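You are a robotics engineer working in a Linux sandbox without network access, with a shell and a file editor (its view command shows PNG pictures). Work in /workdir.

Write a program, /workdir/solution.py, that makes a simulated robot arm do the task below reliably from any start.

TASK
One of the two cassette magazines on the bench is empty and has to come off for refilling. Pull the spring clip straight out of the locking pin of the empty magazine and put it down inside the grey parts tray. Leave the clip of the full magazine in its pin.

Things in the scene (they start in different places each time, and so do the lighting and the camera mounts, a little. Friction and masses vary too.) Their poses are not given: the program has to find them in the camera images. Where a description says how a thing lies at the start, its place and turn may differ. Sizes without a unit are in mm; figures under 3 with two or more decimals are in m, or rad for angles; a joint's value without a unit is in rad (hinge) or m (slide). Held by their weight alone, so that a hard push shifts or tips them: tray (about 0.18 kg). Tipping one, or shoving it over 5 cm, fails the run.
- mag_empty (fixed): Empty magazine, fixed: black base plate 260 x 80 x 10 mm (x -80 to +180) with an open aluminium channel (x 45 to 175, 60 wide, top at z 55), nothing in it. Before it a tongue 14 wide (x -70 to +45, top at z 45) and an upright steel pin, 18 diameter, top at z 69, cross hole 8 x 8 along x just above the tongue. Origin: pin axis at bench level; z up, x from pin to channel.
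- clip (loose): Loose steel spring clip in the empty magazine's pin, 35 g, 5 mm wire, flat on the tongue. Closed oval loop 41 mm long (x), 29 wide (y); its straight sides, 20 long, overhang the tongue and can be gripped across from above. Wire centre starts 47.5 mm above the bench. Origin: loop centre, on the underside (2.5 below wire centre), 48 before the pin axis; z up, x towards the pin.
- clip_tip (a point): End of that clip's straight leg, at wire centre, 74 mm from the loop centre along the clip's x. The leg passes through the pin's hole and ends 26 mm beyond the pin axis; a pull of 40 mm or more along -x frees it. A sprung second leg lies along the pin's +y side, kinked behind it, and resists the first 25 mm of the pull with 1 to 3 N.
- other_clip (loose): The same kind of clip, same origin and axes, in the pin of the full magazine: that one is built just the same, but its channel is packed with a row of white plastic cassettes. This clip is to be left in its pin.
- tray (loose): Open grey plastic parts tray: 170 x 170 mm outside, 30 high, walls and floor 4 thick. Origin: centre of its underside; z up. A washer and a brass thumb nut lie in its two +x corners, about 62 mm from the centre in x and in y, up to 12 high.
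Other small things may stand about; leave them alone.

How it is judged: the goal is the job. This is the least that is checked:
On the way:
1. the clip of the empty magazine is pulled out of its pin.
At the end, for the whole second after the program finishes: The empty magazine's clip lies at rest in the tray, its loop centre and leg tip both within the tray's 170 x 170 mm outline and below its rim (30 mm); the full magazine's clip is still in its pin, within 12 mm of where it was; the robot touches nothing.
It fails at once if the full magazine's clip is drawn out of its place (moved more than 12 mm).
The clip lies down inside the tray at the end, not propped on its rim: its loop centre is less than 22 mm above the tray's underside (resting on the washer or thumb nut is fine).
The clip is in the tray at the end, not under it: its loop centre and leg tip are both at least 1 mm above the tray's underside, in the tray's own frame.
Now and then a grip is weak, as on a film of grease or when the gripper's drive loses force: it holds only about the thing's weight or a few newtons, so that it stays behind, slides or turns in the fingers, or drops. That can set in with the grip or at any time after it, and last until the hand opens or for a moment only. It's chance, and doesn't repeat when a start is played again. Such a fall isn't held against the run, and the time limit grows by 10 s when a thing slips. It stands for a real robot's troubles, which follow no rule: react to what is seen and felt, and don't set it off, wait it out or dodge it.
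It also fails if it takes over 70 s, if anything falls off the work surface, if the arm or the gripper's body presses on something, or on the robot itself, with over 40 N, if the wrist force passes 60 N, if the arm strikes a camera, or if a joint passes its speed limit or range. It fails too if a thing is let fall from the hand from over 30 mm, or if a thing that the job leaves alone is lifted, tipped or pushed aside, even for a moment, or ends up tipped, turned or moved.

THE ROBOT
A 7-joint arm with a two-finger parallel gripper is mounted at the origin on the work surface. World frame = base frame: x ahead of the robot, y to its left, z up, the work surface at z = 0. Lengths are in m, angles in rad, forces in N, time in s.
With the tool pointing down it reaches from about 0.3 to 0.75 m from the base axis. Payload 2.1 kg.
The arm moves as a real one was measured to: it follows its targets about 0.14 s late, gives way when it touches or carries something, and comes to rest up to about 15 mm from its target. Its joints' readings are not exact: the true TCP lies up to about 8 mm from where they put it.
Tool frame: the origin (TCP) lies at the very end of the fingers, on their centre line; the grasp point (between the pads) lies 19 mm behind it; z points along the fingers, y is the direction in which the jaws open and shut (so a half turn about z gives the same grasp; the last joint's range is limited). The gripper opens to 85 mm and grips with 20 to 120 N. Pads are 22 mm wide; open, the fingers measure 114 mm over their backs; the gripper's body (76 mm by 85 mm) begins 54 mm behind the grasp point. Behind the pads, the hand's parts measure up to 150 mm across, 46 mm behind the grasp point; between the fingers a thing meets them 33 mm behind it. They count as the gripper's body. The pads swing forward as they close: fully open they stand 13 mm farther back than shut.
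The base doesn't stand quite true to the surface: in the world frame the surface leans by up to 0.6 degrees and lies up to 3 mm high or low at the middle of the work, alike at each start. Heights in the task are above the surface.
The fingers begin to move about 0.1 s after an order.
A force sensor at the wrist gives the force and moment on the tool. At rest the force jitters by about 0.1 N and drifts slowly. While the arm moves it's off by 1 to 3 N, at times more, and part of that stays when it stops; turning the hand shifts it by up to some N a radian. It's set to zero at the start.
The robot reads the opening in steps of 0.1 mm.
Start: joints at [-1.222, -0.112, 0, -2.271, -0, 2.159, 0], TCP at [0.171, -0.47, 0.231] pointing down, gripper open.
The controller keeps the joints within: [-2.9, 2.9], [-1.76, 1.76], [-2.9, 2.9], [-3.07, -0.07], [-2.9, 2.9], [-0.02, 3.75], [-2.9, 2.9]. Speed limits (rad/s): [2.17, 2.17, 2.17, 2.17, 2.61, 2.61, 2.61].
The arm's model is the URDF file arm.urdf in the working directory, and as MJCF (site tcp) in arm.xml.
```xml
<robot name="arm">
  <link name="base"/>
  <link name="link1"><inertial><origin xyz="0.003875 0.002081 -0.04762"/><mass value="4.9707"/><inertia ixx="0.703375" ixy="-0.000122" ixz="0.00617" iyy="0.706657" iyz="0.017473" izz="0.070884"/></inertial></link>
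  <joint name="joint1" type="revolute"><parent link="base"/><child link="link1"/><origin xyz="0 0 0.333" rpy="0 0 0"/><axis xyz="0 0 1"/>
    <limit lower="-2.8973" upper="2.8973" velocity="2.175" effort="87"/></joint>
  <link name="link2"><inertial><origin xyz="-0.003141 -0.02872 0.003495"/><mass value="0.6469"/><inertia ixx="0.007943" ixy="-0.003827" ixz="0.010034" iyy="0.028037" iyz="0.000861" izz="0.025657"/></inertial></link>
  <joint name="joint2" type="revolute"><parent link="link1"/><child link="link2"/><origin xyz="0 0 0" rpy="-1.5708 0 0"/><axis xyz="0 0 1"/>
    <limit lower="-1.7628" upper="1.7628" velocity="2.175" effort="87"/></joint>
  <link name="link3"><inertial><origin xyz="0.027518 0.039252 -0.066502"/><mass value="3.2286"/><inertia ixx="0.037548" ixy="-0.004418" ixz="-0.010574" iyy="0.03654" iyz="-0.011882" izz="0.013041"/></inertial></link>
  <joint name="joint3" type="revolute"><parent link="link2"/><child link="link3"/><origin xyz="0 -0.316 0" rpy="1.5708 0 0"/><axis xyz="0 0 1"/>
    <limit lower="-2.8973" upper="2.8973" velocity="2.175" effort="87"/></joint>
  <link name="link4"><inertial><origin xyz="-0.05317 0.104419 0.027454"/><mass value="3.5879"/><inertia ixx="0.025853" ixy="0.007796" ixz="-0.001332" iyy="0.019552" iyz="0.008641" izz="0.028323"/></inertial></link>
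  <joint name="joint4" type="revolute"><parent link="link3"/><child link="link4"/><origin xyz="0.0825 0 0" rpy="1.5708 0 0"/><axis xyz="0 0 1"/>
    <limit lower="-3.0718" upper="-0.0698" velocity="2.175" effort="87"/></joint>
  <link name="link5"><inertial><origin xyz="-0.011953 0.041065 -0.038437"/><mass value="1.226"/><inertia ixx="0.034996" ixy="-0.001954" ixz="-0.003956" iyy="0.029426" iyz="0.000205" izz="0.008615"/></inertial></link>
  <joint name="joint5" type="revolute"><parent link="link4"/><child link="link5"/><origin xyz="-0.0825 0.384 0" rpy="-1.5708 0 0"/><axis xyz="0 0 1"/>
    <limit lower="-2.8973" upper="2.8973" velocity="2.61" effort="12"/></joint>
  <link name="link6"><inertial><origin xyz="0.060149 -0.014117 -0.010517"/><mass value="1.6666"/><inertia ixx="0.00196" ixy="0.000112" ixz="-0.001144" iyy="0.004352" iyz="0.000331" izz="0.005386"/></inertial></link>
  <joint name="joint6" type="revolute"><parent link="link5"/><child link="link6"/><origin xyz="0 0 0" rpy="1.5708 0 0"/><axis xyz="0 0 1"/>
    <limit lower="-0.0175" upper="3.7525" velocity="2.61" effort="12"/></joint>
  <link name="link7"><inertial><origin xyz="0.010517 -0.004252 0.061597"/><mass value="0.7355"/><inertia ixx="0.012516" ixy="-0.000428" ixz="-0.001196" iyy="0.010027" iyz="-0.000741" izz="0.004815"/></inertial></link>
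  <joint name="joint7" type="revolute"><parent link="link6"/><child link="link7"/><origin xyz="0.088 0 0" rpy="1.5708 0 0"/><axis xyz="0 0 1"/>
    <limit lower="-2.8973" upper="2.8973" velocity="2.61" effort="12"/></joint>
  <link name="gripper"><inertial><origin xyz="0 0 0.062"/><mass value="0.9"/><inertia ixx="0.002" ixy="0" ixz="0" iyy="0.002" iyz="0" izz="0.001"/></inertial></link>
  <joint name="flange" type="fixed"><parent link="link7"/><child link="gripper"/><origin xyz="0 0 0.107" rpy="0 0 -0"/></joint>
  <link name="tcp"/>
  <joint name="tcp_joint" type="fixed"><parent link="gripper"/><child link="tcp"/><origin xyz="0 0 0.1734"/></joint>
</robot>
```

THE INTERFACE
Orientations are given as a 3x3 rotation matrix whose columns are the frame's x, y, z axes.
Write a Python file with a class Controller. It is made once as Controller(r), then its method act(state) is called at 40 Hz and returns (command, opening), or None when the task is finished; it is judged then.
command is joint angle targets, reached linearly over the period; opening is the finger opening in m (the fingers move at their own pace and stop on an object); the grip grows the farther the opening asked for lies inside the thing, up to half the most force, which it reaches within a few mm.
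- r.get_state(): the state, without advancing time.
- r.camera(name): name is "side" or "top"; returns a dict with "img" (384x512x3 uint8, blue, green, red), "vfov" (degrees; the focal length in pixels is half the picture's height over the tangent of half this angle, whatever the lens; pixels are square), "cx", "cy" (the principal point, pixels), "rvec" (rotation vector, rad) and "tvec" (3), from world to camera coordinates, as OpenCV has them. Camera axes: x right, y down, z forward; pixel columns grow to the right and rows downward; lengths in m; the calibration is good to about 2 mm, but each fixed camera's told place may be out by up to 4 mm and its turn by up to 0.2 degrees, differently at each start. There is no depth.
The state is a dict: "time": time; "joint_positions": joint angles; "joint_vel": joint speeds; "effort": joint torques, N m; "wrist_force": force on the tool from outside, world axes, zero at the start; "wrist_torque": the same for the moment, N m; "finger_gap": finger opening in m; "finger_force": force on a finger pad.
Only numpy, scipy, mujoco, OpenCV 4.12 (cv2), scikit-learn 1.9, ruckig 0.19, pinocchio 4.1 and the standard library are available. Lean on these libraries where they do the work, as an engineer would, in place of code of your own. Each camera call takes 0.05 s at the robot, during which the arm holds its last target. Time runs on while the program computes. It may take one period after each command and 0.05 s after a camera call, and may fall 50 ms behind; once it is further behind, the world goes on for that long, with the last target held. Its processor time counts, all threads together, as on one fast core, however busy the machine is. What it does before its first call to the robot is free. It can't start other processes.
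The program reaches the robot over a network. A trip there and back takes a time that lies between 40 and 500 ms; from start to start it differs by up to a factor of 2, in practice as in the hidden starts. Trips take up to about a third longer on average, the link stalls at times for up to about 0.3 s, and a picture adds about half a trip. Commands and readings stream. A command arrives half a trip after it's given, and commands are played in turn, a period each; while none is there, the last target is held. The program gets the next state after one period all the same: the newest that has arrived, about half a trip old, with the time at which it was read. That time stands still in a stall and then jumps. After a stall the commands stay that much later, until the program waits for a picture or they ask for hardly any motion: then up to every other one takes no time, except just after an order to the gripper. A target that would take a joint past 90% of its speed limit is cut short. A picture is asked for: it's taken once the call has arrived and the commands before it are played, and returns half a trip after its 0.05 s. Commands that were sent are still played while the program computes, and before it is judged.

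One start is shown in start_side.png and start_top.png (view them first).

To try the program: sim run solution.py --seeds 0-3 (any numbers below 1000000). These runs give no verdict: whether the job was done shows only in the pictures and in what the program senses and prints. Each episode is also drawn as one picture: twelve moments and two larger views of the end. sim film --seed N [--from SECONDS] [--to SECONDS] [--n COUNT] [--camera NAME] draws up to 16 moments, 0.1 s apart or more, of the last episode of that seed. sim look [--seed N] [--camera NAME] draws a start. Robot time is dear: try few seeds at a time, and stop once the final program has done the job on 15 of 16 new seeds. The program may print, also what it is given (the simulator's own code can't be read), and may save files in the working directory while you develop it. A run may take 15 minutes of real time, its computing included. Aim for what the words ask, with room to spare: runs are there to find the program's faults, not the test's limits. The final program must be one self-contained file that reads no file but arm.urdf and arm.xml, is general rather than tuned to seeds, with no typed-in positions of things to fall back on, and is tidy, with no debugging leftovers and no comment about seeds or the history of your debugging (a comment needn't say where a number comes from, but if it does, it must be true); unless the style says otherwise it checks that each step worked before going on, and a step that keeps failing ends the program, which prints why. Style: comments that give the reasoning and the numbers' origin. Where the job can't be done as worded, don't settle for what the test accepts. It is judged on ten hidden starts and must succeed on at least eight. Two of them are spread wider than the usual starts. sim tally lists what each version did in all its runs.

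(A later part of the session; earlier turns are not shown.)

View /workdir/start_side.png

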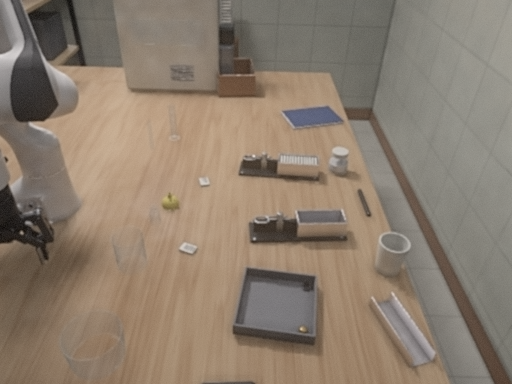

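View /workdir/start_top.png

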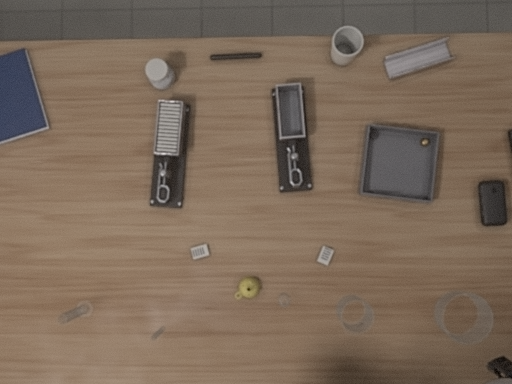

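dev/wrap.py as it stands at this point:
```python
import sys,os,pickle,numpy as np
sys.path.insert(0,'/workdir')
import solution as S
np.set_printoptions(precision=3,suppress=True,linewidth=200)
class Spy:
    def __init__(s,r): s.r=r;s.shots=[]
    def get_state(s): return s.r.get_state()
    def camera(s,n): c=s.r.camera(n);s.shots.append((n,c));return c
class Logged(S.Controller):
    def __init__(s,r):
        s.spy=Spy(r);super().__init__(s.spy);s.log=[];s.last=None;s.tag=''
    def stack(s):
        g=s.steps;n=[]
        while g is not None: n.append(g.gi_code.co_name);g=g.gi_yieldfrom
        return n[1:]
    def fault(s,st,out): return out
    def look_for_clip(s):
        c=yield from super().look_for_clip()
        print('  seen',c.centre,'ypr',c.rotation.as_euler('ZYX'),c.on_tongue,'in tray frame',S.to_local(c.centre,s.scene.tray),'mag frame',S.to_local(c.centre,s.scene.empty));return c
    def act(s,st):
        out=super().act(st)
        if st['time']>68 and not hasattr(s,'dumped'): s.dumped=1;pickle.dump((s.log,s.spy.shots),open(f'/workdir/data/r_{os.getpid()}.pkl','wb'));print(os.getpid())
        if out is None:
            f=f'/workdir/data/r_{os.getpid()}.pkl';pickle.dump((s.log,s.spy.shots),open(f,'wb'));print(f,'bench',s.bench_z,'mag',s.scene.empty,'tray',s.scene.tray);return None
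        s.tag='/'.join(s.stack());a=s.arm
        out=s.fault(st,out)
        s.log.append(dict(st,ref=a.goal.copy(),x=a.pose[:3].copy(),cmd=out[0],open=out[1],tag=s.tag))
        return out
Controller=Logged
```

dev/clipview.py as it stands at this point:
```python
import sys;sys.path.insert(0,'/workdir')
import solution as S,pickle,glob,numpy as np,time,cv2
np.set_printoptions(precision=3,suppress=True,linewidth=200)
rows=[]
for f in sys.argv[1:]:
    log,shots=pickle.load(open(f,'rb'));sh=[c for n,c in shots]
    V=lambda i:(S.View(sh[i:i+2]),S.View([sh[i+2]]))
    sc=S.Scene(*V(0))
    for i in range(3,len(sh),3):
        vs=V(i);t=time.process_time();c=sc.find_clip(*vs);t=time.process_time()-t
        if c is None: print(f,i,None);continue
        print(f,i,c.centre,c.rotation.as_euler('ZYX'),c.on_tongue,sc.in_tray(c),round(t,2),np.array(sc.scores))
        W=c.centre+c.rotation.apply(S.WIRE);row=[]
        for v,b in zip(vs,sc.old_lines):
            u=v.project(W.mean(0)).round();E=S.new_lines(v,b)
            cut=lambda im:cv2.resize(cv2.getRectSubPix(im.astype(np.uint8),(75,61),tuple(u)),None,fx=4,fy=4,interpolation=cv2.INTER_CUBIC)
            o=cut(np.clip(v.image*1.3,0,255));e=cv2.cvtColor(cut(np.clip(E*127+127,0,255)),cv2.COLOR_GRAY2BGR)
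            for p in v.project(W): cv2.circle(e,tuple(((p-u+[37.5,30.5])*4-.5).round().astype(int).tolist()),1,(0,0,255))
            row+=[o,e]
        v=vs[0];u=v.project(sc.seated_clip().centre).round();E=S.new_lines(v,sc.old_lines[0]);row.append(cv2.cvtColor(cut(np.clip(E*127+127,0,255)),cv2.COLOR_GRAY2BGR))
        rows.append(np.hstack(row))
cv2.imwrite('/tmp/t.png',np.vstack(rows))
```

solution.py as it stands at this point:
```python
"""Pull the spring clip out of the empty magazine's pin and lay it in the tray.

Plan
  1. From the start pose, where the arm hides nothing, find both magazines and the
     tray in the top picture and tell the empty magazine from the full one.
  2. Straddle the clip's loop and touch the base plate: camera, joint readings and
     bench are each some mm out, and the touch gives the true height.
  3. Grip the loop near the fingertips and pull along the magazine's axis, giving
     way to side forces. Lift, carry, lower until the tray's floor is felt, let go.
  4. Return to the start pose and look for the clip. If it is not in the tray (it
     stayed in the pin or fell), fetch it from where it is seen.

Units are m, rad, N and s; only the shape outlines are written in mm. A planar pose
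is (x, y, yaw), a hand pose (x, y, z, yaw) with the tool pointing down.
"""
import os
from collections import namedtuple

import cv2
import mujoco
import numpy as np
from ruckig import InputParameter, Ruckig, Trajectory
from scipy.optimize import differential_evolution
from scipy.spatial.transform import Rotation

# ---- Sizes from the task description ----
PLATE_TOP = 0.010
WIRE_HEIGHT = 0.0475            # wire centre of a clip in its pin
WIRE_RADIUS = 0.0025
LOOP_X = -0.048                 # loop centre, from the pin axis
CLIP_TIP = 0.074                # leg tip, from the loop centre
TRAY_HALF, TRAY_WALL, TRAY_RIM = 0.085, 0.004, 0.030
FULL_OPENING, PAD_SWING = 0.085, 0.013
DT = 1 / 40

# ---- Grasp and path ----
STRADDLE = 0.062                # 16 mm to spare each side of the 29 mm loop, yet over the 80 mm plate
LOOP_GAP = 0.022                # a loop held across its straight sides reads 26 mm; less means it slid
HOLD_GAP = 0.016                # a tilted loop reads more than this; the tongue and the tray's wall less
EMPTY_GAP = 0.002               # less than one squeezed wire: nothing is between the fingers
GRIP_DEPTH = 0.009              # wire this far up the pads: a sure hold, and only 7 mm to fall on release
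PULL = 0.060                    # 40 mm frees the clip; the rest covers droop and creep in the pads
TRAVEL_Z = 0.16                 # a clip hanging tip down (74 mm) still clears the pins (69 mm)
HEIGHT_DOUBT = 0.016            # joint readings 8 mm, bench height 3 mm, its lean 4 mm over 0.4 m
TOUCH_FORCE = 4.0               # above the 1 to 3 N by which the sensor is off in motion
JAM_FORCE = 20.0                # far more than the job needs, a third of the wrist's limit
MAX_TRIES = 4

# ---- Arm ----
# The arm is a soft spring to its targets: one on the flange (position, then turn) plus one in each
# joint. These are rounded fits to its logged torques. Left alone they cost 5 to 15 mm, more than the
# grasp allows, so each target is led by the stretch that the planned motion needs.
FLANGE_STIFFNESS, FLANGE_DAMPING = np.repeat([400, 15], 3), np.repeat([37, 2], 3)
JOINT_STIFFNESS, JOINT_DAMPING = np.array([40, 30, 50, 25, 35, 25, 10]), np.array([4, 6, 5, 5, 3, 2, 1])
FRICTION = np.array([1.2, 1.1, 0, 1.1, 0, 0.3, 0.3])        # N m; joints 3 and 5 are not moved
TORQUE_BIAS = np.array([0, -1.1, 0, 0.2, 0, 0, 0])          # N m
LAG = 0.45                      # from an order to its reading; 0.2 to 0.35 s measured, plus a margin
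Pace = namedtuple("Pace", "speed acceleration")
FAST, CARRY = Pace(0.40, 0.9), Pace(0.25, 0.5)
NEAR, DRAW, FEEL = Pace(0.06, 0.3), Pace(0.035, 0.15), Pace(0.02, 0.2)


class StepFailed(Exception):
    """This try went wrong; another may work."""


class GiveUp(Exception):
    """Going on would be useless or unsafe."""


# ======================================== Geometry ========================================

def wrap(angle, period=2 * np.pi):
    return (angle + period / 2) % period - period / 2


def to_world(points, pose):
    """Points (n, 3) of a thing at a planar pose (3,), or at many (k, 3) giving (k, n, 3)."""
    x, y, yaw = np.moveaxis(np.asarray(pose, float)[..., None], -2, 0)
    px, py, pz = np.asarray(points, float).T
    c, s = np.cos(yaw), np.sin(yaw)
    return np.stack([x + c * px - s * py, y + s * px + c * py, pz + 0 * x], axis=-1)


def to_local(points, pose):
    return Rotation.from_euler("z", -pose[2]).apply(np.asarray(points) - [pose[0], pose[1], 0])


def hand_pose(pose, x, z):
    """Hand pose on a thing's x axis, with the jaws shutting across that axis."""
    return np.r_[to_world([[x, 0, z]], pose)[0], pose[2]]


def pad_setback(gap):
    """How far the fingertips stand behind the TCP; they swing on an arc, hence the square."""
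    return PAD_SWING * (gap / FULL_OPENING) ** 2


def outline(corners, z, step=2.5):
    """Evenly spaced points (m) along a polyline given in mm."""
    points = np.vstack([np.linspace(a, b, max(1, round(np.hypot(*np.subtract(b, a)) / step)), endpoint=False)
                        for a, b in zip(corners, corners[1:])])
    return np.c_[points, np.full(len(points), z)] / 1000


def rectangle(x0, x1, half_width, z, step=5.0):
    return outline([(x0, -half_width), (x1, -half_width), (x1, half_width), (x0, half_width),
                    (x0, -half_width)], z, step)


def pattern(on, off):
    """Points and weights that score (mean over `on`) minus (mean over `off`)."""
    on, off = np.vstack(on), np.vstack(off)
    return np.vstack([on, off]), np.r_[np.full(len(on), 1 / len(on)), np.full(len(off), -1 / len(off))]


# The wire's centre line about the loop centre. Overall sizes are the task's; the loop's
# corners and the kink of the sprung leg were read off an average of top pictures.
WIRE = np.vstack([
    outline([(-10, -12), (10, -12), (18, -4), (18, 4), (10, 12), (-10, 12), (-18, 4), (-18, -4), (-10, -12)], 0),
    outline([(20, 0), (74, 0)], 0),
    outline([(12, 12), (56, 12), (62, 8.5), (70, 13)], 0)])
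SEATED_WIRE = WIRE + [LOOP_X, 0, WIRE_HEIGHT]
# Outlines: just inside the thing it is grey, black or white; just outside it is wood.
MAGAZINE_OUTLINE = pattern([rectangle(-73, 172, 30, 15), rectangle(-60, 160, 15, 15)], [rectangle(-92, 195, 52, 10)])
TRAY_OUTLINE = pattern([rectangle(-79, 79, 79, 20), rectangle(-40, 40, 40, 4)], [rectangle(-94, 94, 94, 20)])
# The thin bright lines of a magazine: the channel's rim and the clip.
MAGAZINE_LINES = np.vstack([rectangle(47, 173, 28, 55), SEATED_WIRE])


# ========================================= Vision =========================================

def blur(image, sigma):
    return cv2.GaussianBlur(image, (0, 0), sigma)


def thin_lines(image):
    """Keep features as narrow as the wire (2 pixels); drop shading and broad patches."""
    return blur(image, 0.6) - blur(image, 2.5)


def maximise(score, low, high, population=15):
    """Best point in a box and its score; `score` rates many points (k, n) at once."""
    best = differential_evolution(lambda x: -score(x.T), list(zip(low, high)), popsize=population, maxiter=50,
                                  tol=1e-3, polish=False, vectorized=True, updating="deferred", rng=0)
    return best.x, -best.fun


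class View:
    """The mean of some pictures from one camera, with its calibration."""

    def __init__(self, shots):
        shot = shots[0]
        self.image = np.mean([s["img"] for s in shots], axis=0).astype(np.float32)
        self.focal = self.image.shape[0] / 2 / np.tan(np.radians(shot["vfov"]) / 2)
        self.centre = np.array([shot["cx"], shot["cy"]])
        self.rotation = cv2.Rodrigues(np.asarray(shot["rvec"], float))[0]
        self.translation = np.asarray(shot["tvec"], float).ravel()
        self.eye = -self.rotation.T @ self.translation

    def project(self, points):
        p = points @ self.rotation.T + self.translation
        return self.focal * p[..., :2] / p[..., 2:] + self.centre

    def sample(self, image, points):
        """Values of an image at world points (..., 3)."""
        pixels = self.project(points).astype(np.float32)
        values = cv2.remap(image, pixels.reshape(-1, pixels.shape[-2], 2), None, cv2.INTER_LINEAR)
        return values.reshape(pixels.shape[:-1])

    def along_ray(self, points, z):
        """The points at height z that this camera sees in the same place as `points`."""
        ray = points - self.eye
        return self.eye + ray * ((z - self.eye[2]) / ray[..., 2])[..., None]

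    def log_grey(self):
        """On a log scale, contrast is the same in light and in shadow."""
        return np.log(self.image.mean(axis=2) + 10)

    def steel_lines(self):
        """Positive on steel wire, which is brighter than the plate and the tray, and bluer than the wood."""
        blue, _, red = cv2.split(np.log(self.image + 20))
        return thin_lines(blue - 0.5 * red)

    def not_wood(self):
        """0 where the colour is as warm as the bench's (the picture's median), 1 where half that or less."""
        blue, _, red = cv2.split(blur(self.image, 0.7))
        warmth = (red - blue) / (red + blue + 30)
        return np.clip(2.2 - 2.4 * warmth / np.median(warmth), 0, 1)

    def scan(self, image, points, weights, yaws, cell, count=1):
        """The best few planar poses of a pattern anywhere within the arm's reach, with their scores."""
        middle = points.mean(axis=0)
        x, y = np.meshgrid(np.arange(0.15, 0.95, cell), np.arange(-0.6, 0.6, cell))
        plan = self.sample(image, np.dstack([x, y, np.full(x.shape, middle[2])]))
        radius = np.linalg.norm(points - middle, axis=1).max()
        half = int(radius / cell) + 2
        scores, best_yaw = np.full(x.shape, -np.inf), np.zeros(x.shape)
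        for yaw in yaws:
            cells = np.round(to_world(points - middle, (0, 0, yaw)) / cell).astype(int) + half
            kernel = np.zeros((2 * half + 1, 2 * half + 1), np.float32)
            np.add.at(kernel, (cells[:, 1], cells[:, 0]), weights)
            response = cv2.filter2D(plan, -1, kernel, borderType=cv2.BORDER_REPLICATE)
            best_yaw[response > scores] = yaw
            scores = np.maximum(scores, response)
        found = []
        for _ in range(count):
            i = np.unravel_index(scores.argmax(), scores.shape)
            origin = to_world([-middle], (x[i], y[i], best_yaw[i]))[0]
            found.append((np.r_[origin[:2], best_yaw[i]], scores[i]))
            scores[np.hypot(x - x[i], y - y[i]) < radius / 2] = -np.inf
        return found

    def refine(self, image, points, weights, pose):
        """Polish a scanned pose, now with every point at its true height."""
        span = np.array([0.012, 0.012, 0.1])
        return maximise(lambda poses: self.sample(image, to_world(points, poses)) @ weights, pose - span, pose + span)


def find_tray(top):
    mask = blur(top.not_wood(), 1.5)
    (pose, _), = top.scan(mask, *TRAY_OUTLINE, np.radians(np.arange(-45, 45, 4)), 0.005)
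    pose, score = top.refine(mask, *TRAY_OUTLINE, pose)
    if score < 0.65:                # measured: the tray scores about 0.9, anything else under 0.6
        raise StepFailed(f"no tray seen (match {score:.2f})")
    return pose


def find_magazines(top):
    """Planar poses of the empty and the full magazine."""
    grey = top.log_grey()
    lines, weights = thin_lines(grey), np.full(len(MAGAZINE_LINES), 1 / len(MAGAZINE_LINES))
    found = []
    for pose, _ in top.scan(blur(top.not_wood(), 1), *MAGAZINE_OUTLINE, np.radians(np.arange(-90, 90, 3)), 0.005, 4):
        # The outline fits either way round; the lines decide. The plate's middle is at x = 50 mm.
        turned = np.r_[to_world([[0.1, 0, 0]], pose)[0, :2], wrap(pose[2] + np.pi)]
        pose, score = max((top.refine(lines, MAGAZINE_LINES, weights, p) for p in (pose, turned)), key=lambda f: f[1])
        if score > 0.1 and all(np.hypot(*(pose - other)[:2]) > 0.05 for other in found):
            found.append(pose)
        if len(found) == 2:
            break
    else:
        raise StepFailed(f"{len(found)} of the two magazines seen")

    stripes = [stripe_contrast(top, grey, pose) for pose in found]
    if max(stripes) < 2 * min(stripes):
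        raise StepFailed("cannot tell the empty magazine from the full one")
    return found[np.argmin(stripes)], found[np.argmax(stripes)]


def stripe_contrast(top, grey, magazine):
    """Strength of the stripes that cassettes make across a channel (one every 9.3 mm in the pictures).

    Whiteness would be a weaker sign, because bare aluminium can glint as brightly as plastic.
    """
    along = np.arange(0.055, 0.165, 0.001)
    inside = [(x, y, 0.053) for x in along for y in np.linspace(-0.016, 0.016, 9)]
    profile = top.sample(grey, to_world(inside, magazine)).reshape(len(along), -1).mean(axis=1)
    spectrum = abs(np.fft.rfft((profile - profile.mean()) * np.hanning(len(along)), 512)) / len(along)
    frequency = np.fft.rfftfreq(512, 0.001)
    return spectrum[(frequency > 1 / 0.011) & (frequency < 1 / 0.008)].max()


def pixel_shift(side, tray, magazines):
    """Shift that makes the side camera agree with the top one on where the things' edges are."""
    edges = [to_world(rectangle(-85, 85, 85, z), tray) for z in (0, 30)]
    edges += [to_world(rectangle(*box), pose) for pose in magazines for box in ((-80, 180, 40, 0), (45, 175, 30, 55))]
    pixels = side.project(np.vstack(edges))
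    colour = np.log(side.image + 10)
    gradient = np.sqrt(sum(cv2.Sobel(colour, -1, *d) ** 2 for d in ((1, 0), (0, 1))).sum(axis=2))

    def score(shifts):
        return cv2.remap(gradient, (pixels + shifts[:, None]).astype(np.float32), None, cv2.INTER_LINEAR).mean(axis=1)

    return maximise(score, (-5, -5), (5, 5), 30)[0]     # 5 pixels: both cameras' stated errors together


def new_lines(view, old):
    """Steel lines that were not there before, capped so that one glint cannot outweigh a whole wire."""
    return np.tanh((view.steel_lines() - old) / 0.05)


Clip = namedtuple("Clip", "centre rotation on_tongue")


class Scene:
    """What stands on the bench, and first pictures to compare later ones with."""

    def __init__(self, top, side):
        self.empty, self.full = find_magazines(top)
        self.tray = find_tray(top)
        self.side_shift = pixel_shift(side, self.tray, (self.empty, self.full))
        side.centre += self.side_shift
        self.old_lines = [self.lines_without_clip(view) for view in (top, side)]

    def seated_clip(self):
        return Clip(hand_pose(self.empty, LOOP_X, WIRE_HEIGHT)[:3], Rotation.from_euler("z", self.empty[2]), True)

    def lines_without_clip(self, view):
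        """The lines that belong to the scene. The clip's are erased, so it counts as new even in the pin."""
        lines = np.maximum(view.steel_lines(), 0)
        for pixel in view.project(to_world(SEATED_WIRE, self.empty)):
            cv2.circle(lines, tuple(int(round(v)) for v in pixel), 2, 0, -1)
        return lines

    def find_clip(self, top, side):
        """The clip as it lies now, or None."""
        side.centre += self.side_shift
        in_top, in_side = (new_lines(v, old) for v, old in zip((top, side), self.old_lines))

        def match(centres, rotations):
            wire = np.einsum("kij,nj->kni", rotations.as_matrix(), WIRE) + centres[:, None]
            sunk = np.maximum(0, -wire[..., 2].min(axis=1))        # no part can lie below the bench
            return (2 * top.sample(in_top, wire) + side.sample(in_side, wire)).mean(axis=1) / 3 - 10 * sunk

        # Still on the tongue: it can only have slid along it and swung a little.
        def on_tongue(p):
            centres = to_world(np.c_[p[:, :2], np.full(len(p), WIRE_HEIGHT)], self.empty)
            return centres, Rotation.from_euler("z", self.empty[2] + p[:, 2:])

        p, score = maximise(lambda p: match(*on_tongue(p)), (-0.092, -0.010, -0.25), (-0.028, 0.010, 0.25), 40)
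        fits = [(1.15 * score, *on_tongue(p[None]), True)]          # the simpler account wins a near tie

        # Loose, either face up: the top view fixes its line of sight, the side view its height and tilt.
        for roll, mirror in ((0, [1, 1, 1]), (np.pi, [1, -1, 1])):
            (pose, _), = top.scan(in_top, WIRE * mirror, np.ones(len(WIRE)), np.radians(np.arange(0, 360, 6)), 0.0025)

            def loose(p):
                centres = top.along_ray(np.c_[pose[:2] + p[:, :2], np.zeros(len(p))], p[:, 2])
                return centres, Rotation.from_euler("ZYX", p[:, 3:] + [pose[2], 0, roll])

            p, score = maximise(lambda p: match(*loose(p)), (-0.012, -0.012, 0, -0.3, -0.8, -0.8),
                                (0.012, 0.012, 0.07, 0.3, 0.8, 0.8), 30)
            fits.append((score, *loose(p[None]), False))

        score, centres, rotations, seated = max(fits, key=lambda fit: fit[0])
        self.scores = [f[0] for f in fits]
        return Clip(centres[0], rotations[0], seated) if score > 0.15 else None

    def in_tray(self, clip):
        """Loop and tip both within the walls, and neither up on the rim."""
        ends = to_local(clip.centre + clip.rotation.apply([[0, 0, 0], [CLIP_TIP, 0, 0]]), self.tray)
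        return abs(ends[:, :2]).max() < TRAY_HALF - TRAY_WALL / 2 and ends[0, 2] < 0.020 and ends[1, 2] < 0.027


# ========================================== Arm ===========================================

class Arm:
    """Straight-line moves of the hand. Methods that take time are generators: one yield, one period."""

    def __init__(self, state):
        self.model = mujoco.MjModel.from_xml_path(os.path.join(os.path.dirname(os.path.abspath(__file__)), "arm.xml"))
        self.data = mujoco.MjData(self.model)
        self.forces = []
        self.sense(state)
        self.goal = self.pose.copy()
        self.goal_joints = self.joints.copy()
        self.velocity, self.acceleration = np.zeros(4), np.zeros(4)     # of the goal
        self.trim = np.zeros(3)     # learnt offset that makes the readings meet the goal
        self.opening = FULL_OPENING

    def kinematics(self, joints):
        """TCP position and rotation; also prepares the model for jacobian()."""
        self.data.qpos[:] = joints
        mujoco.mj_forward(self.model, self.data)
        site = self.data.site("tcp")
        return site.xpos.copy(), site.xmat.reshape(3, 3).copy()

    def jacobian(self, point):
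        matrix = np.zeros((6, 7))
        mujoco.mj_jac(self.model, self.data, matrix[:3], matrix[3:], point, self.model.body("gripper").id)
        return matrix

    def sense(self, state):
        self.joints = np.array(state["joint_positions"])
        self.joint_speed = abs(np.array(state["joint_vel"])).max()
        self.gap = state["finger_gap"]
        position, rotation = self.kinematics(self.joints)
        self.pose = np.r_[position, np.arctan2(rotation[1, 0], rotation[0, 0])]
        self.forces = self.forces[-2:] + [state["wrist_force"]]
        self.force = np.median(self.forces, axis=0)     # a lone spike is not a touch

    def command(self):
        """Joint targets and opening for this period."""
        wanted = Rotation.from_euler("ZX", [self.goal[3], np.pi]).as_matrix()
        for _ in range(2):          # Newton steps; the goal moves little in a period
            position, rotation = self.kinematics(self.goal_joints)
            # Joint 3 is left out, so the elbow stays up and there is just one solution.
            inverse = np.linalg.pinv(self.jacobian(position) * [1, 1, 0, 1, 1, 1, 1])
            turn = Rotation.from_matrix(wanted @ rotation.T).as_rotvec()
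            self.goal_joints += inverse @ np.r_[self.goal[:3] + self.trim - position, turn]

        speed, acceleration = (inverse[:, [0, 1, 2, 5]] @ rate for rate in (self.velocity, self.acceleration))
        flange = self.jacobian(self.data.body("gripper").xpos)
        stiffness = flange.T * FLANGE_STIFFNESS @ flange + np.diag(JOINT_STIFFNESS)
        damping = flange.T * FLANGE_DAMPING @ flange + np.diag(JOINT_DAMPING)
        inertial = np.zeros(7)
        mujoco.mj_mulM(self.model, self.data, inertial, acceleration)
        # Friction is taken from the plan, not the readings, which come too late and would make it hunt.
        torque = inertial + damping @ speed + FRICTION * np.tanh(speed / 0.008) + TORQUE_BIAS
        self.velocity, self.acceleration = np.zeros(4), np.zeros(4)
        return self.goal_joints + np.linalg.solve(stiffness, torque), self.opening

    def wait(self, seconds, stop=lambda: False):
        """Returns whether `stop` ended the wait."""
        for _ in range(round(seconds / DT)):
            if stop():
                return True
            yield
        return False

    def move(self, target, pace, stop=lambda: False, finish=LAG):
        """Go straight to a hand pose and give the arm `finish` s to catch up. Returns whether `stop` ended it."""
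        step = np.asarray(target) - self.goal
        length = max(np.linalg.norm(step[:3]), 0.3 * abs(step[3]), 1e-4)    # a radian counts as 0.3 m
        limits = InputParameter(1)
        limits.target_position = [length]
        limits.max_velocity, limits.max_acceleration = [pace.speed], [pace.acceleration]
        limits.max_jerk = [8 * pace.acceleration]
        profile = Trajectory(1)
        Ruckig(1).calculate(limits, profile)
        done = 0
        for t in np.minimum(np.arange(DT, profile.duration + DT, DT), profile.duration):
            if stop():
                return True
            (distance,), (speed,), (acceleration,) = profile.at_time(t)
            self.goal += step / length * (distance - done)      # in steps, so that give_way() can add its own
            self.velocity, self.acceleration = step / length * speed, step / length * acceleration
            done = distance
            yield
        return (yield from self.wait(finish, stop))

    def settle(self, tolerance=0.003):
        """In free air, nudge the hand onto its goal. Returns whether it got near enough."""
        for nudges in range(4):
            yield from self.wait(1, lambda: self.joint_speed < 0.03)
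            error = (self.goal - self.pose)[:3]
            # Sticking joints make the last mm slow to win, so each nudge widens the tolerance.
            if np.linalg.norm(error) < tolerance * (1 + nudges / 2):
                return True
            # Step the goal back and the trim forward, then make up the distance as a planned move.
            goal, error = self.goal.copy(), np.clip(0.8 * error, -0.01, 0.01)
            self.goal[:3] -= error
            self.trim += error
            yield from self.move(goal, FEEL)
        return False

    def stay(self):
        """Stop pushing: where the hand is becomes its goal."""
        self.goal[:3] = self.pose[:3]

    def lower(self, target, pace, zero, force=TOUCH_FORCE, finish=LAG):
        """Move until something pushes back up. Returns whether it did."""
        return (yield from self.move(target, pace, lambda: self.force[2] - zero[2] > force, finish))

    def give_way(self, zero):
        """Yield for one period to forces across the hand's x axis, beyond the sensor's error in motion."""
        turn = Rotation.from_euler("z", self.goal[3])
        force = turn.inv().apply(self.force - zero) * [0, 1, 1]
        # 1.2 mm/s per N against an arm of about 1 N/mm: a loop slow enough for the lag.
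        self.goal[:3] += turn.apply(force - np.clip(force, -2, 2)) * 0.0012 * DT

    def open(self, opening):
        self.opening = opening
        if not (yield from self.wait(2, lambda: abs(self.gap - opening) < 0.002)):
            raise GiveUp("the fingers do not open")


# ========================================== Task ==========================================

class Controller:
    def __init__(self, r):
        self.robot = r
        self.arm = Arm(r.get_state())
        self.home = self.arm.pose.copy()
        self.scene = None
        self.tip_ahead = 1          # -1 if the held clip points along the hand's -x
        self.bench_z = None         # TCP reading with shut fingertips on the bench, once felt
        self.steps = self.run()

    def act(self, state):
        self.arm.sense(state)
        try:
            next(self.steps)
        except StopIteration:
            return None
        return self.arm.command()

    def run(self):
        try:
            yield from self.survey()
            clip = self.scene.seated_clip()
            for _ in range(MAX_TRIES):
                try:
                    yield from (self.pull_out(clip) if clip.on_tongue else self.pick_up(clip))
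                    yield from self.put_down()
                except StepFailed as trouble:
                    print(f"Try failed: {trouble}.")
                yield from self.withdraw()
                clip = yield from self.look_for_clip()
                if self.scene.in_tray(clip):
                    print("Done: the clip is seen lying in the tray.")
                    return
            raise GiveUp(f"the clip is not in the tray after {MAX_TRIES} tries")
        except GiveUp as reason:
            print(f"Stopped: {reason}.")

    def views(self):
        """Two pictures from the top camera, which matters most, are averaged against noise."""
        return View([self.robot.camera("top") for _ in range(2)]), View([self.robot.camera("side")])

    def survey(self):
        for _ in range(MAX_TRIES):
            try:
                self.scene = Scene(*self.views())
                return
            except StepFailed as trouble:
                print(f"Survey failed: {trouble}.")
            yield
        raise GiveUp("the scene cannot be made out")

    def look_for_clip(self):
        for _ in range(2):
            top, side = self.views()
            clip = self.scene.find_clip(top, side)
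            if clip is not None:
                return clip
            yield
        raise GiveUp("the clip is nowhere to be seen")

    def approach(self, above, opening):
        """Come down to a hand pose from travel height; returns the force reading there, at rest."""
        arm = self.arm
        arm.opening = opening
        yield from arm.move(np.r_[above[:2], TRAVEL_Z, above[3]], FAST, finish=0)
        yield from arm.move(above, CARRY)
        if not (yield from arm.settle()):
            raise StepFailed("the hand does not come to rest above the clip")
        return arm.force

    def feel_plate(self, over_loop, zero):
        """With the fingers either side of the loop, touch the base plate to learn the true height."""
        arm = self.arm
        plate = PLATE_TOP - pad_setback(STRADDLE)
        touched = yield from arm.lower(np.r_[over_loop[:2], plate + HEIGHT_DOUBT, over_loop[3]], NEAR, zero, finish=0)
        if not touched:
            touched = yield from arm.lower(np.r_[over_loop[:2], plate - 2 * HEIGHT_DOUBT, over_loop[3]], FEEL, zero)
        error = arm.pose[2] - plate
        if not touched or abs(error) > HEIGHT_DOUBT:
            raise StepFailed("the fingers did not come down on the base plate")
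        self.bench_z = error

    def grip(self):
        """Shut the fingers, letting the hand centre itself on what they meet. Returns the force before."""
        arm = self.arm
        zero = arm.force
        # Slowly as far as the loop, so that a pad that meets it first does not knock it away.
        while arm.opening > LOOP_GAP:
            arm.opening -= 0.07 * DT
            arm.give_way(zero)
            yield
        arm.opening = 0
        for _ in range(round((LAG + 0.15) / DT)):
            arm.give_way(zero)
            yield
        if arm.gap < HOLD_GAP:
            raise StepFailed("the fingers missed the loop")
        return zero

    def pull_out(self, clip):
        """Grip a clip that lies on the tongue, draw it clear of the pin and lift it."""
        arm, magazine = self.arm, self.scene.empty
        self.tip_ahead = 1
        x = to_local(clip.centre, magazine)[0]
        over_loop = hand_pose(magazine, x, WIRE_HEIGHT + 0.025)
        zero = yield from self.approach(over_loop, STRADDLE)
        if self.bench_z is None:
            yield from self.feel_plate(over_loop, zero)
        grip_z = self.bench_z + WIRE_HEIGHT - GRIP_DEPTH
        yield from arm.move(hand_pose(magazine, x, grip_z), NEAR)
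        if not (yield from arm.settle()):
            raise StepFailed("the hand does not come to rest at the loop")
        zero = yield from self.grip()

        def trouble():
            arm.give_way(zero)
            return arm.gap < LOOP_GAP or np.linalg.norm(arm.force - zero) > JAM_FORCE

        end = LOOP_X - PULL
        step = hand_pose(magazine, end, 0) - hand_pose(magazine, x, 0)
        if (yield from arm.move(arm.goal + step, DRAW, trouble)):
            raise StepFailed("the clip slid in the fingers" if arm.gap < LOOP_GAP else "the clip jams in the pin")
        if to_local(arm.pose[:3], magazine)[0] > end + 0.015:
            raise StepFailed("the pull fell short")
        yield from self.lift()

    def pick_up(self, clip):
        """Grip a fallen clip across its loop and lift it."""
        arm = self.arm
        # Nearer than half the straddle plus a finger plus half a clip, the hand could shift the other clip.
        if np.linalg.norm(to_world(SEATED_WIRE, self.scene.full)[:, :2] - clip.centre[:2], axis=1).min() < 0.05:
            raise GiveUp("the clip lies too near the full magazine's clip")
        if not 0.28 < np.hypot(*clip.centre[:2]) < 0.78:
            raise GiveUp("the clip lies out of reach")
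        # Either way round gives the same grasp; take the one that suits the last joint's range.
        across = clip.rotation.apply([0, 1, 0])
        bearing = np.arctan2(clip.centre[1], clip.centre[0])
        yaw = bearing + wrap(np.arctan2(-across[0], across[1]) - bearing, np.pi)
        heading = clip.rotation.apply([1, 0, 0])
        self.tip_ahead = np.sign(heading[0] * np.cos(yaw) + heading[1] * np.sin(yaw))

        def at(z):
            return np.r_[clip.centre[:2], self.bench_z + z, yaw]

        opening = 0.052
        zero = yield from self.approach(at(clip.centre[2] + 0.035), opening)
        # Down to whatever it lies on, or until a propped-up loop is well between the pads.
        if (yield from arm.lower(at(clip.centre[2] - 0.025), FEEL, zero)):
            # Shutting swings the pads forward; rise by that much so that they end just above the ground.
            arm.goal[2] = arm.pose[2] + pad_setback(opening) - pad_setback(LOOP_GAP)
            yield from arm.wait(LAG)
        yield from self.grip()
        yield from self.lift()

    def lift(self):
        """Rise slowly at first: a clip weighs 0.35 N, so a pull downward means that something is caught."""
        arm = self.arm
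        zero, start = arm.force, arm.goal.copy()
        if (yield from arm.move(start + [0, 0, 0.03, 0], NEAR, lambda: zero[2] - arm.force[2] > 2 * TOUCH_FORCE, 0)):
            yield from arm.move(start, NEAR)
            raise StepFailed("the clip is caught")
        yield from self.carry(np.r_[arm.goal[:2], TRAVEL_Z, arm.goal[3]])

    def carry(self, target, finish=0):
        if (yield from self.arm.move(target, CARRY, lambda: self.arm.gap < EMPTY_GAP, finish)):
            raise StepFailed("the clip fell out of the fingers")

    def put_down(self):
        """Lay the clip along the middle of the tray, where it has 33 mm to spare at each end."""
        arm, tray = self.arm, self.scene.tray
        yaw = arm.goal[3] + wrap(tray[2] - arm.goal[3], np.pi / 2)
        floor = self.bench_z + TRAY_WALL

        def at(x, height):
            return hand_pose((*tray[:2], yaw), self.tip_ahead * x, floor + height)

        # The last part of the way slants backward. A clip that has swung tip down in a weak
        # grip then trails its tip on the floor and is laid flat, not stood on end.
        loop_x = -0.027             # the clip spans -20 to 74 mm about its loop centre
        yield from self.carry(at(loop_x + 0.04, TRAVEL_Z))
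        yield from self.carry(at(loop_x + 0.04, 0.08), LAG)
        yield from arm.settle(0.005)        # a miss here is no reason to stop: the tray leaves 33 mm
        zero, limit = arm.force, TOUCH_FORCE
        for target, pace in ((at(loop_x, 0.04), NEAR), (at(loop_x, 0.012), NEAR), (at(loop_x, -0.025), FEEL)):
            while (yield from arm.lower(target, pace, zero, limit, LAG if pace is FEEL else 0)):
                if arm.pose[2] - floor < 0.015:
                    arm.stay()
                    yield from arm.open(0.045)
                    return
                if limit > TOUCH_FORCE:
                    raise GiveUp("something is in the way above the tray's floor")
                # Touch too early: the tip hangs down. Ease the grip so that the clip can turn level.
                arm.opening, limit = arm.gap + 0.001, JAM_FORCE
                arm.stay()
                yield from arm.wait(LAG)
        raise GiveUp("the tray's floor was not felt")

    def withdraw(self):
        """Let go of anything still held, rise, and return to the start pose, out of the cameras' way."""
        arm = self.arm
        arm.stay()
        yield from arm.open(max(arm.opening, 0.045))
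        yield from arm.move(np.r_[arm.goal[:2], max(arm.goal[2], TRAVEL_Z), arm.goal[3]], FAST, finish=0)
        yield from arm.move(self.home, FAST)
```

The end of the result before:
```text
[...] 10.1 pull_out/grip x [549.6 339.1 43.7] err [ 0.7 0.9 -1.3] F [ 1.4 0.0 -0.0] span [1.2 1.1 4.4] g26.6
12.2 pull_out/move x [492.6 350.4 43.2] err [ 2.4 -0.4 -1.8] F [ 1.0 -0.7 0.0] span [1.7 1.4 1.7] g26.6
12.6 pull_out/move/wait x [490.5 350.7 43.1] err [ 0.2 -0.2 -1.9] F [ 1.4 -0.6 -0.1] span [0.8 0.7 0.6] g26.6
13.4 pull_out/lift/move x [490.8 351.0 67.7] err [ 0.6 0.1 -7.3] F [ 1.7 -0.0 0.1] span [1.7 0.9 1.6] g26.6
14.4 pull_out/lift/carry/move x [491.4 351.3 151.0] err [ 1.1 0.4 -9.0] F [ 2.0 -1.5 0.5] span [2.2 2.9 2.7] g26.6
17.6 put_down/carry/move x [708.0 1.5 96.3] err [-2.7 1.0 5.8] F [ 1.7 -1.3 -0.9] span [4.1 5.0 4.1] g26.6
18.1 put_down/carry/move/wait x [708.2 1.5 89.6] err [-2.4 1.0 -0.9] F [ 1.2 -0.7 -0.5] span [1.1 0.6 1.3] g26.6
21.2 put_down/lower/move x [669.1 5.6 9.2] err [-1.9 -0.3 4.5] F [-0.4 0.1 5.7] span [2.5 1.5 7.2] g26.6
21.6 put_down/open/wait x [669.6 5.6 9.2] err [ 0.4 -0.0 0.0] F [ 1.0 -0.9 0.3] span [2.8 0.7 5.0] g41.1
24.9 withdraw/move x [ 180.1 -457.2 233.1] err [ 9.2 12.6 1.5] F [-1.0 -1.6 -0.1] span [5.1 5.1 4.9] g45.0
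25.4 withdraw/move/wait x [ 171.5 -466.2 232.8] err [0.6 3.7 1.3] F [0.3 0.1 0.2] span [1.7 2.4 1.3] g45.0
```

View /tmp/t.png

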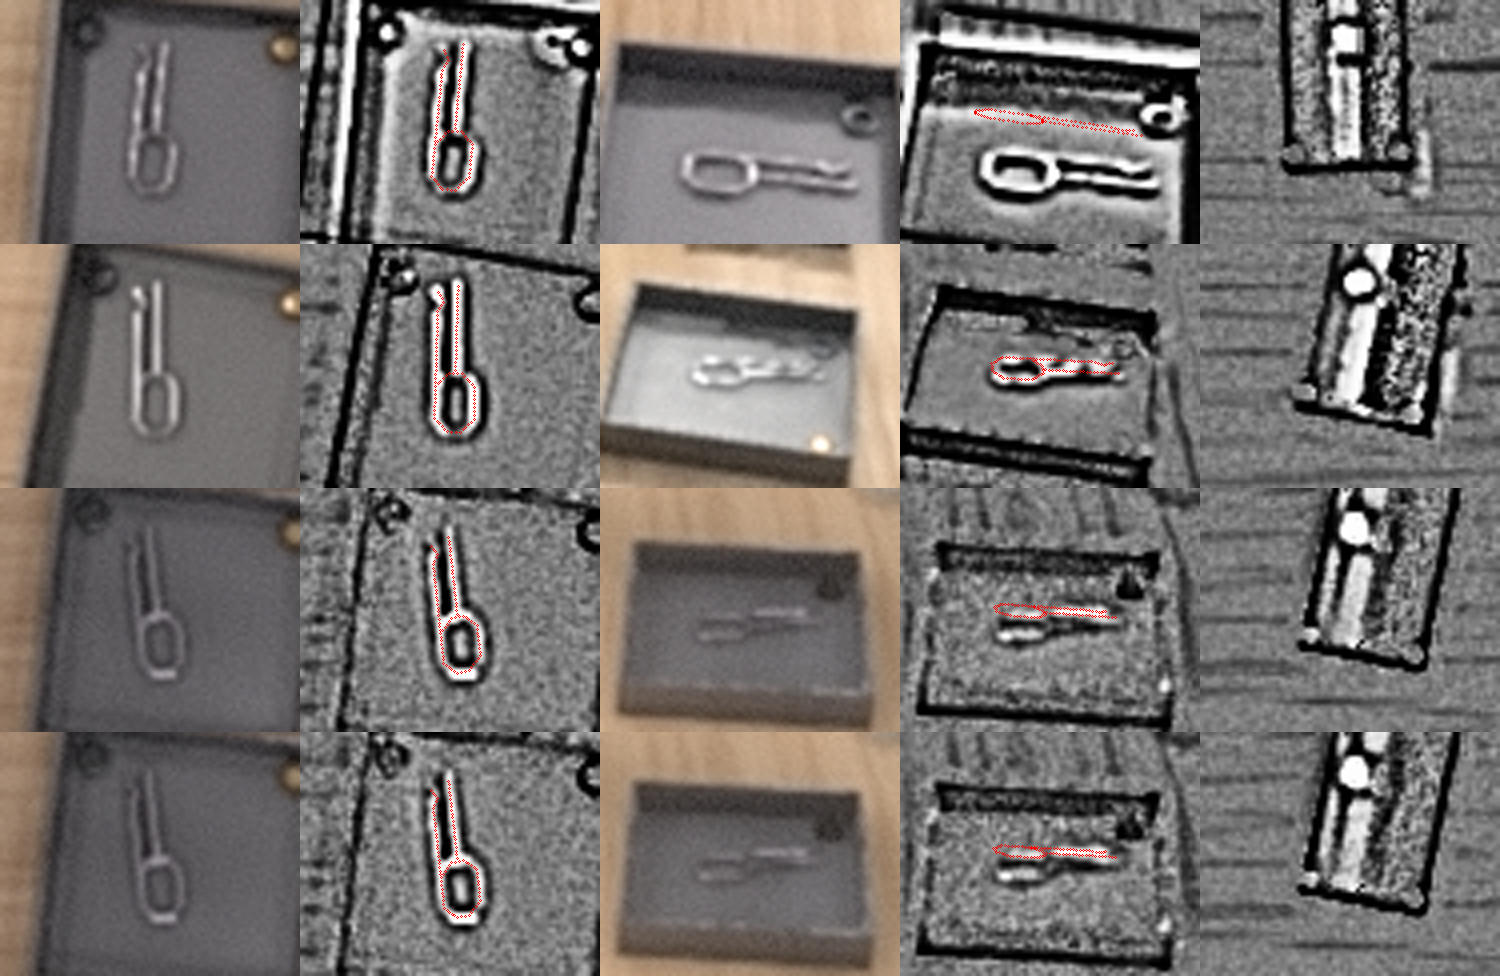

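```bash
cd /workdir; python - <<'E'
s=open('solution.py').read()
def rep(a,b):
    global s
    assert s.count(a)==1,a
    s=s.replace(a,b)
def between(a,b,new):
    global s
    i=s.index(a);j=s.index(b,i);s=s[:i]+new+s[j:]
rep("import differential_evolution\n","import differential_evolution, linprog\nfrom scipy.spatial import KDTree\n")
rep("SEATED_WIRE = WIRE +",'''CLIP_PATTERN = pattern([WIRE], [beside(WIRE)])
SEATED_WIRE = WIRE +''')
rep("def pattern(on, off):",'''def beside(wire):
    """Points of the bare ground next to a wire, about one wire's width from its centre line."""
    low, high = wire.min(axis=0) - 0.007, wire.max(axis=0) + 0.007
    grid = np.array([(x, y, 0) for x in np.arange(low[0], high[0], 0.002) for y in np.arange(low[1], high[1], 0.002)])
    return grid[abs(KDTree(wire).query(grid)[0] - 0.0055) < 0.0008]


def pattern(on, off):''')
rep("MAGAZINE_LINES = np.vstack([rectangle(47, 173, 28, 55), SEATED_WIRE])\n",'''MAGAZINE_LINES = np.vstack([rectangle(47, 173, 28, 55), SEATED_WIRE])
# What a fallen clip can rest on: plate, tongue and channel as (x0, x1, half width, top).
MAGAZINE_BLOCKS = np.array([(-80, 180, 40, 10), (-70, 45, 7, 45), (45, 175, 30, 55)]) / 1000
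''')
between("def pixel_shift","# ========================================== Arm",'''# Loop centre, direction of the legs, and whether it lies on the empty magazine's tongue or in the tray.
Clip = namedtuple("Clip", "centre yaw place")


class Scene:
    """What stands on the bench, and the first picture's lines to compare later pictures with."""

    def __init__(self, top):
        self.empty, self.full = find_magazines(top)
        self.tray = find_tray(top)
        # The clip's own lines are erased, so that it counts as new even if it stays in the pin.
        self.old_lines = np.maximum(top.steel_lines(), 0)
        for pixel in top.project(to_world(SEATED_WIRE, self.empty)):
            cv2.circle(self.old_lines, tuple(int(round(v)) for v in pixel), 2, 0, -1)

    def clip_on_tongue(self, x=LOOP_X):
        return Clip(hand_pose(self.empty, x, WIRE_HEIGHT)[:3], self.empty[2], "tongue")

    def find_clip(self, top):
        """The clip as it lies now, or None."""
        # Lines that were not there before, capped so that one glint cannot outweigh a whole wire.
        lines = np.tanh((top.steel_lines() - self.old_lines) / 0.05)
        points, weights = CLIP_PATTERN

        # Loose, either face up. A tilt shortens it in the picture, so its length and width are free too.
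        fits = []
        for face in ([1, 1, 1], [1, -1, 1]):
            (start, _), = top.scan(lines, points * face, weights, np.radians(np.arange(0, 360, 6)), 0.0025)

            def shape(p, local):
                stretch = np.c_[p[:, 3:], np.ones(len(p))] * face
                return to_world(local * stretch[:, None], start + p[:, :3])

            p, score = maximise(lambda p: top.sample(lines, shape(p, points)) @ weights,
                                (-0.012, -0.012, -0.2, 0.7, 0.6), (0.012, 0.012, 0.2, 1.06, 1.06), 30)
            fits.append((score, start + p[:3], shape(p[None], WIRE)[0]))
        score, pose, wire = max(fits, key=lambda fit: fit[0])

        # On the tongue it can only have slid along and swung a little. This simpler account wins a near tie.
        p, on_tongue = maximise(lambda p: top.sample(lines, to_world(to_world(points + [0, 0, WIRE_HEIGHT], p), self.empty)) @ weights,
                                (-0.092, -0.008, -0.2), (-0.028, 0.008, 0.2), 40)
        self.scores = [f[0] for f in fits] + [on_tongue]
        if max(score, on_tongue) < 0.4:
            return None
        if on_tongue > 0.85 * score:
            return self.clip_on_tongue(p[0])

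        centre = np.r_[pose[:2], 0]
        # All of the wire within the walls means that it lies on the floor; 2 mm is the fit's error.
        floor = TRAY_WALL + WIRE_RADIUS
        if abs(to_local(top.along_ray(wire, floor), self.tray)[:, :2]).max() < TRAY_HALF - TRAY_WALL + 0.002:
            return Clip(top.along_ray(centre, floor), pose[2], "tray")
        return Clip(top.along_ray(centre, self.resting_height(top, wire)), pose[2], "elsewhere")

    def resting_height(self, top, wire):
        """Height of the loop centre once the clip has sunk as low as the things seen under its wire allow."""
        ground = np.zeros(len(wire))
        for magazine in (self.empty, self.full):
            for x0, x1, half_width, height in MAGAZINE_BLOCKS:
                x, y, _ = to_local(top.along_ray(wire, height), magazine).T
                ground[(x0 < x) & (x < x1) & (abs(y) < half_width - 0.001)] = height
        reach = abs(to_local(top.along_ray(wire, TRAY_RIM), self.tray)[:, :2]).max(axis=1)
        if reach.min() < TRAY_HALF - TRAY_WALL:
            ground[reach < TRAY_HALF] = np.where(reach[reach < TRAY_HALF] > TRAY_HALF - TRAY_WALL, TRAY_RIM, TRAY_WALL)
        # The clip is a plane, height = a + b x + c y: keep it above the ground, with its mass lowest.
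        plane = np.c_[np.ones(len(WIRE)), WIRE[:, :2]]
        return linprog(plane.mean(axis=0), -plane, -ground, bounds=[(0, None), (-0.8, 0.8), (-0.8, 0.8)]).x[0] + WIRE_RADIUS


''')
rep('''    """Points (n, 3) of a thing at a planar pose (3,), or at many (k, 3) giving (k, n, 3)."""''','''    """Points (..., n, 3) of a thing at a planar pose (..., 3); the leading axes broadcast."""''')
rep("px, py, pz = np.asarray(points, float).T","px, py, pz = np.moveaxis(np.asarray(points, float), -1, 0)")
rep("clip = self.scene.seated_clip()","clip = self.scene.clip_on_tongue()")
rep("if clip.on_tongue else",'if clip.place == "tongue" else')
rep("if self.scene.in_tray(clip):",'if clip.place == "tray":')
between("    def views(self):","    def survey",'''    def look(self):
        """The top camera sees all that is needed. Two pictures are averaged against noise."""
        return View([self.robot.camera("top") for _ in range(2)])

''')
rep("Scene(*self.views())","Scene(self.look())")
rep('''            top, side = self.views()
            clip = self.scene.find_clip(top, side)''','''            clip = self.scene.find_clip(self.look())''')
between("        across = clip.rotation","        def at(z):",'''        bearing = np.arctan2(clip.centre[1], clip.centre[0])
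        yaw = bearing + wrap(clip.yaw - bearing, np.pi)
        self.tip_ahead = round(np.cos(yaw - clip.yaw))

''')
rep("CLIP_TIP = 0.074                # leg tip, from the loop centre\n","")
open('solution.py','w').write(s)
w=open('dev/wrap.py').read()
w=w.replace("'ypr',c.rotation.as_euler('ZYX'),c.on_tongue","'yaw',round(c.yaw,2),c.place,np.array(s.scene.scores)")
open('dev/wrap.py','w').write(w)
E
cat > dev/clipview.py <<'E'
import sys;sys.path.insert(0,'/workdir')
import solution as S,pickle,glob,numpy as np,time,cv2
np.set_printoptions(precision=3,suppress=True,linewidth=200)
rows=[]
for f in sys.argv[1:]:
    if '/g' in f: sh=[pickle.load(open(f,'rb'))['top']]*4
    else: sh=[c for n,c in pickle.load(open(f,'rb'))[1] if n=='top']
    sc=S.Scene(S.View(sh[:2]))
    for i in range(2,len(sh),2):
        v=S.View(sh[i:i+2]);t=time.process_time();c=sc.find_clip(v);t=time.process_time()-t
        print(f,i,c,round(t,2),np.array(getattr(sc,'scores',0)))
        if c is None: continue
        W=S.to_world(S.WIRE+[0,0,c.centre[2]],(*c.centre[:2],c.yaw));E=np.tanh((v.steel_lines()-sc.old_lines)/.05)
        u=v.project(W.mean(0)).round()
        cut=lambda im:cv2.resize(cv2.getRectSubPix(im.astype(np.uint8),(61,61),tuple(u)),None,fx=4,fy=4,interpolation=cv2.INTER_CUBIC)
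        o=cut(np.clip(v.image*1.3,0,255));e=cv2.cvtColor(cut(E*127+127),cv2.COLOR_GRAY2BGR)
        for p in v.project(W): cv2.circle(e,tuple(((p-u+30.5)*4-.5).round().astype(int).tolist()),1,(0,0,255))
        rows.append(np.hstack([o,e]))
while len(rows)%3: rows.append(rows[0]*0)
cv2.imwrite('/tmp/t.png',np.vstack([np.hstack(rows[i:i+3]) for i in range(0,len(rows),3)]))
E
python dev/clipview.py data/g*.pkl | cut -c1-200;python dev/clipview.py data/r_*.pkl
cat > dev/faults.py <<'E'
# Development only: mimic a lost or loose clip by overriding the finger opening, to exercise the recovery.
exec(open('/workdir/dev/wrap.py').read())
KIND,ARG,DUR=open('/workdir/dev/fault.txt').read().split();ARG=float(ARG);DUR=float(DUR)
class Controller(Logged):
    n=0;t0=None
    def fault(s,st,out):
        where={'pull':'pull_out/move','lift':'pull_out/lift/move','carry':'put_down/carry/move','turn':'put_down/carry/move'}[KIND]
        if s.t0 is None and s.tag==where and out[1]==0:
            s.n+=1
            if s.n>ARG*40: s.t0=0;print('fault at',st['time'],s.arm.pose)
        if s.t0 is not None:
            s.t0+=1
            if s.t0<DUR*40: return out[0],max(out[1],{'turn':float(open('/workdir/dev/turn.txt').read())}.get(KIND,.033))
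        return out
E
echo 0.029 > dev/turn.txt
```

View /tmp/t.png

```text
data/g00_959.pkl 2 Clip(centre=array([0.57 , 0.057, 0.048]), yaw=np.float64(0.2216907239842411), place='tongue') 1.29 [1.48  1.002 1.411]
data/g01_965.pkl 2 Clip(centre=array([ 0.504, -0.094,  0.048]), yaw=np.float64(0.04319330684668319), place='tongue') 1.2 [1.564 0.929 1.485]
data/g02_964.pkl 2 Clip(centre=array([0.574, 0.259, 0.048]), yaw=np.float64(-0.20737188445502072), place='tongue') 1.29 [1.52  1.138 1.452]
data/g03_958.pkl 2 Clip(centre=array([ 0.462, -0.245,  0.048]), yaw=np.float64(-0.2437474210480214), place='tongue') 1.27 [1.597 1.065 1.523]
data/g04_1451.pkl 2 Clip(centre=array([ 0.406, -0.151,  0.048]), yaw=np.float64(-0.10896324635323472), place='tongue') 1.3 [1.518 1.029 1.456]
data/g05_1453.pkl 2 Clip(centre=array([ 0.532, -0.244,  0.048]), yaw=np.float64(-0.1336346117097247), place='tongue') 1.22 [1.61  1.082 1.55 ]
data/g06_1450.pkl 2 Clip(centre=array([0.549, 0.338, 0.048]), yaw=np.float64(-0.21383858103887882), place='tongue') 1.29 [1.456 1.104 1.395]
data/g07_1448.pkl 2 Clip(centre=array([ 0.603, -0.219,  0.048]), yaw=np.float64(-0.057156039787448515), place='tongue') 1.24 [1.593 1.123 1.534]
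data/g08_1857.pkl 2 Clip(centre=array([0.514, 0.293, 0.048]), yaw=np.float64(0.14028784058798716), place='tongue') 1.27 [1.438 1.127 1.363]
data/g09_1860.pkl 2 Clip(centre=array([ 0.427, -0.213,  0.048]), yaw=np.float64(0.1370490055013147), place='tongue') 1.33 [1.618 1.07  1.549]
data/g10_1863.pkl 2 Clip(centre=array([ 0.44 , -0.296,  0.048]), yaw=np.float64(-0.17428065790126182), place='tongue') 1.22 [1.596 1.066 1.532]
data/g11_1866.pkl 2 Clip(centre=array([0.402, 0.17 , 0.048]), yaw=np.float64(-0.24151521415432445), place='tongue') 1.27 [1.51  0.965 1.441]
data/g12_2271.pkl 2 Clip(centre=array([ 0.446, -0.068,  0.048]), yaw=np.float64(0.18300211196603133), place='tongue') 1.3 [1.564 1.041 1.493]
data/g13_2268.pkl 2 Clip(centre=array([ 0.522, -0.225,  0.048]), yaw=np.float64(-0.12088670043332408), place='tongue') 1.33 [1.536 1.047 1.46 ]
data/g14_2265.pkl 2 Clip(centre=array([ 0.473, -0.142,  0.048]), yaw=np.float64(-0.15846653591674276), place='tongue') 1.36 [1.56  1.023 1.476]
data/g15_2274.pkl 2 Clip(centre=array([0.486, 0.242, 0.048]), yaw=np.float64(-0.23005909393975946), place='tongue') 1.31 [1.501 1.139 1.429]
data/r_4274.pkl 2 Clip(centre=array([ 0.601, -0.329,  0.006]), yaw=np.float64(6.18460489708751), place='tray') 1.32 [1.327 1.017 0.613]
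data/r_7725.pkl 2 Clip(centre=array([0.673, 0.002, 0.006]), yaw=np.float64(-0.028302490235070123), place='tray') 1.32 [1.534 1.177 0.501]
data/r_7726.pkl 2 Clip(centre=array([0.683, 0.015, 0.006]), yaw=np.float64(0.07957893240462814), place='tray') 1.17 [1.341 1.051 0.613]
data/r_7726.pkl 4 Clip(centre=array([0.683, 0.015, 0.006]), yaw=np.float64(0.08015815428770531), place='tray') 1.24 [1.335 1.059 0.595]
data/r_9549.pkl 2 Clip(centre=array([0.666, 0.   , 0.006]), yaw=np.float64(-0.02303802489281448), place='tray') 1.22 [1.283 0.924 0.599]
data/r_9550.pkl 2 Clip(centre=array([ 0.517, -0.03 ,  0.006]), yaw=np.float64(0.19232207855727956), place='tray') 1.21 [1.123 0.878 0.466]
```

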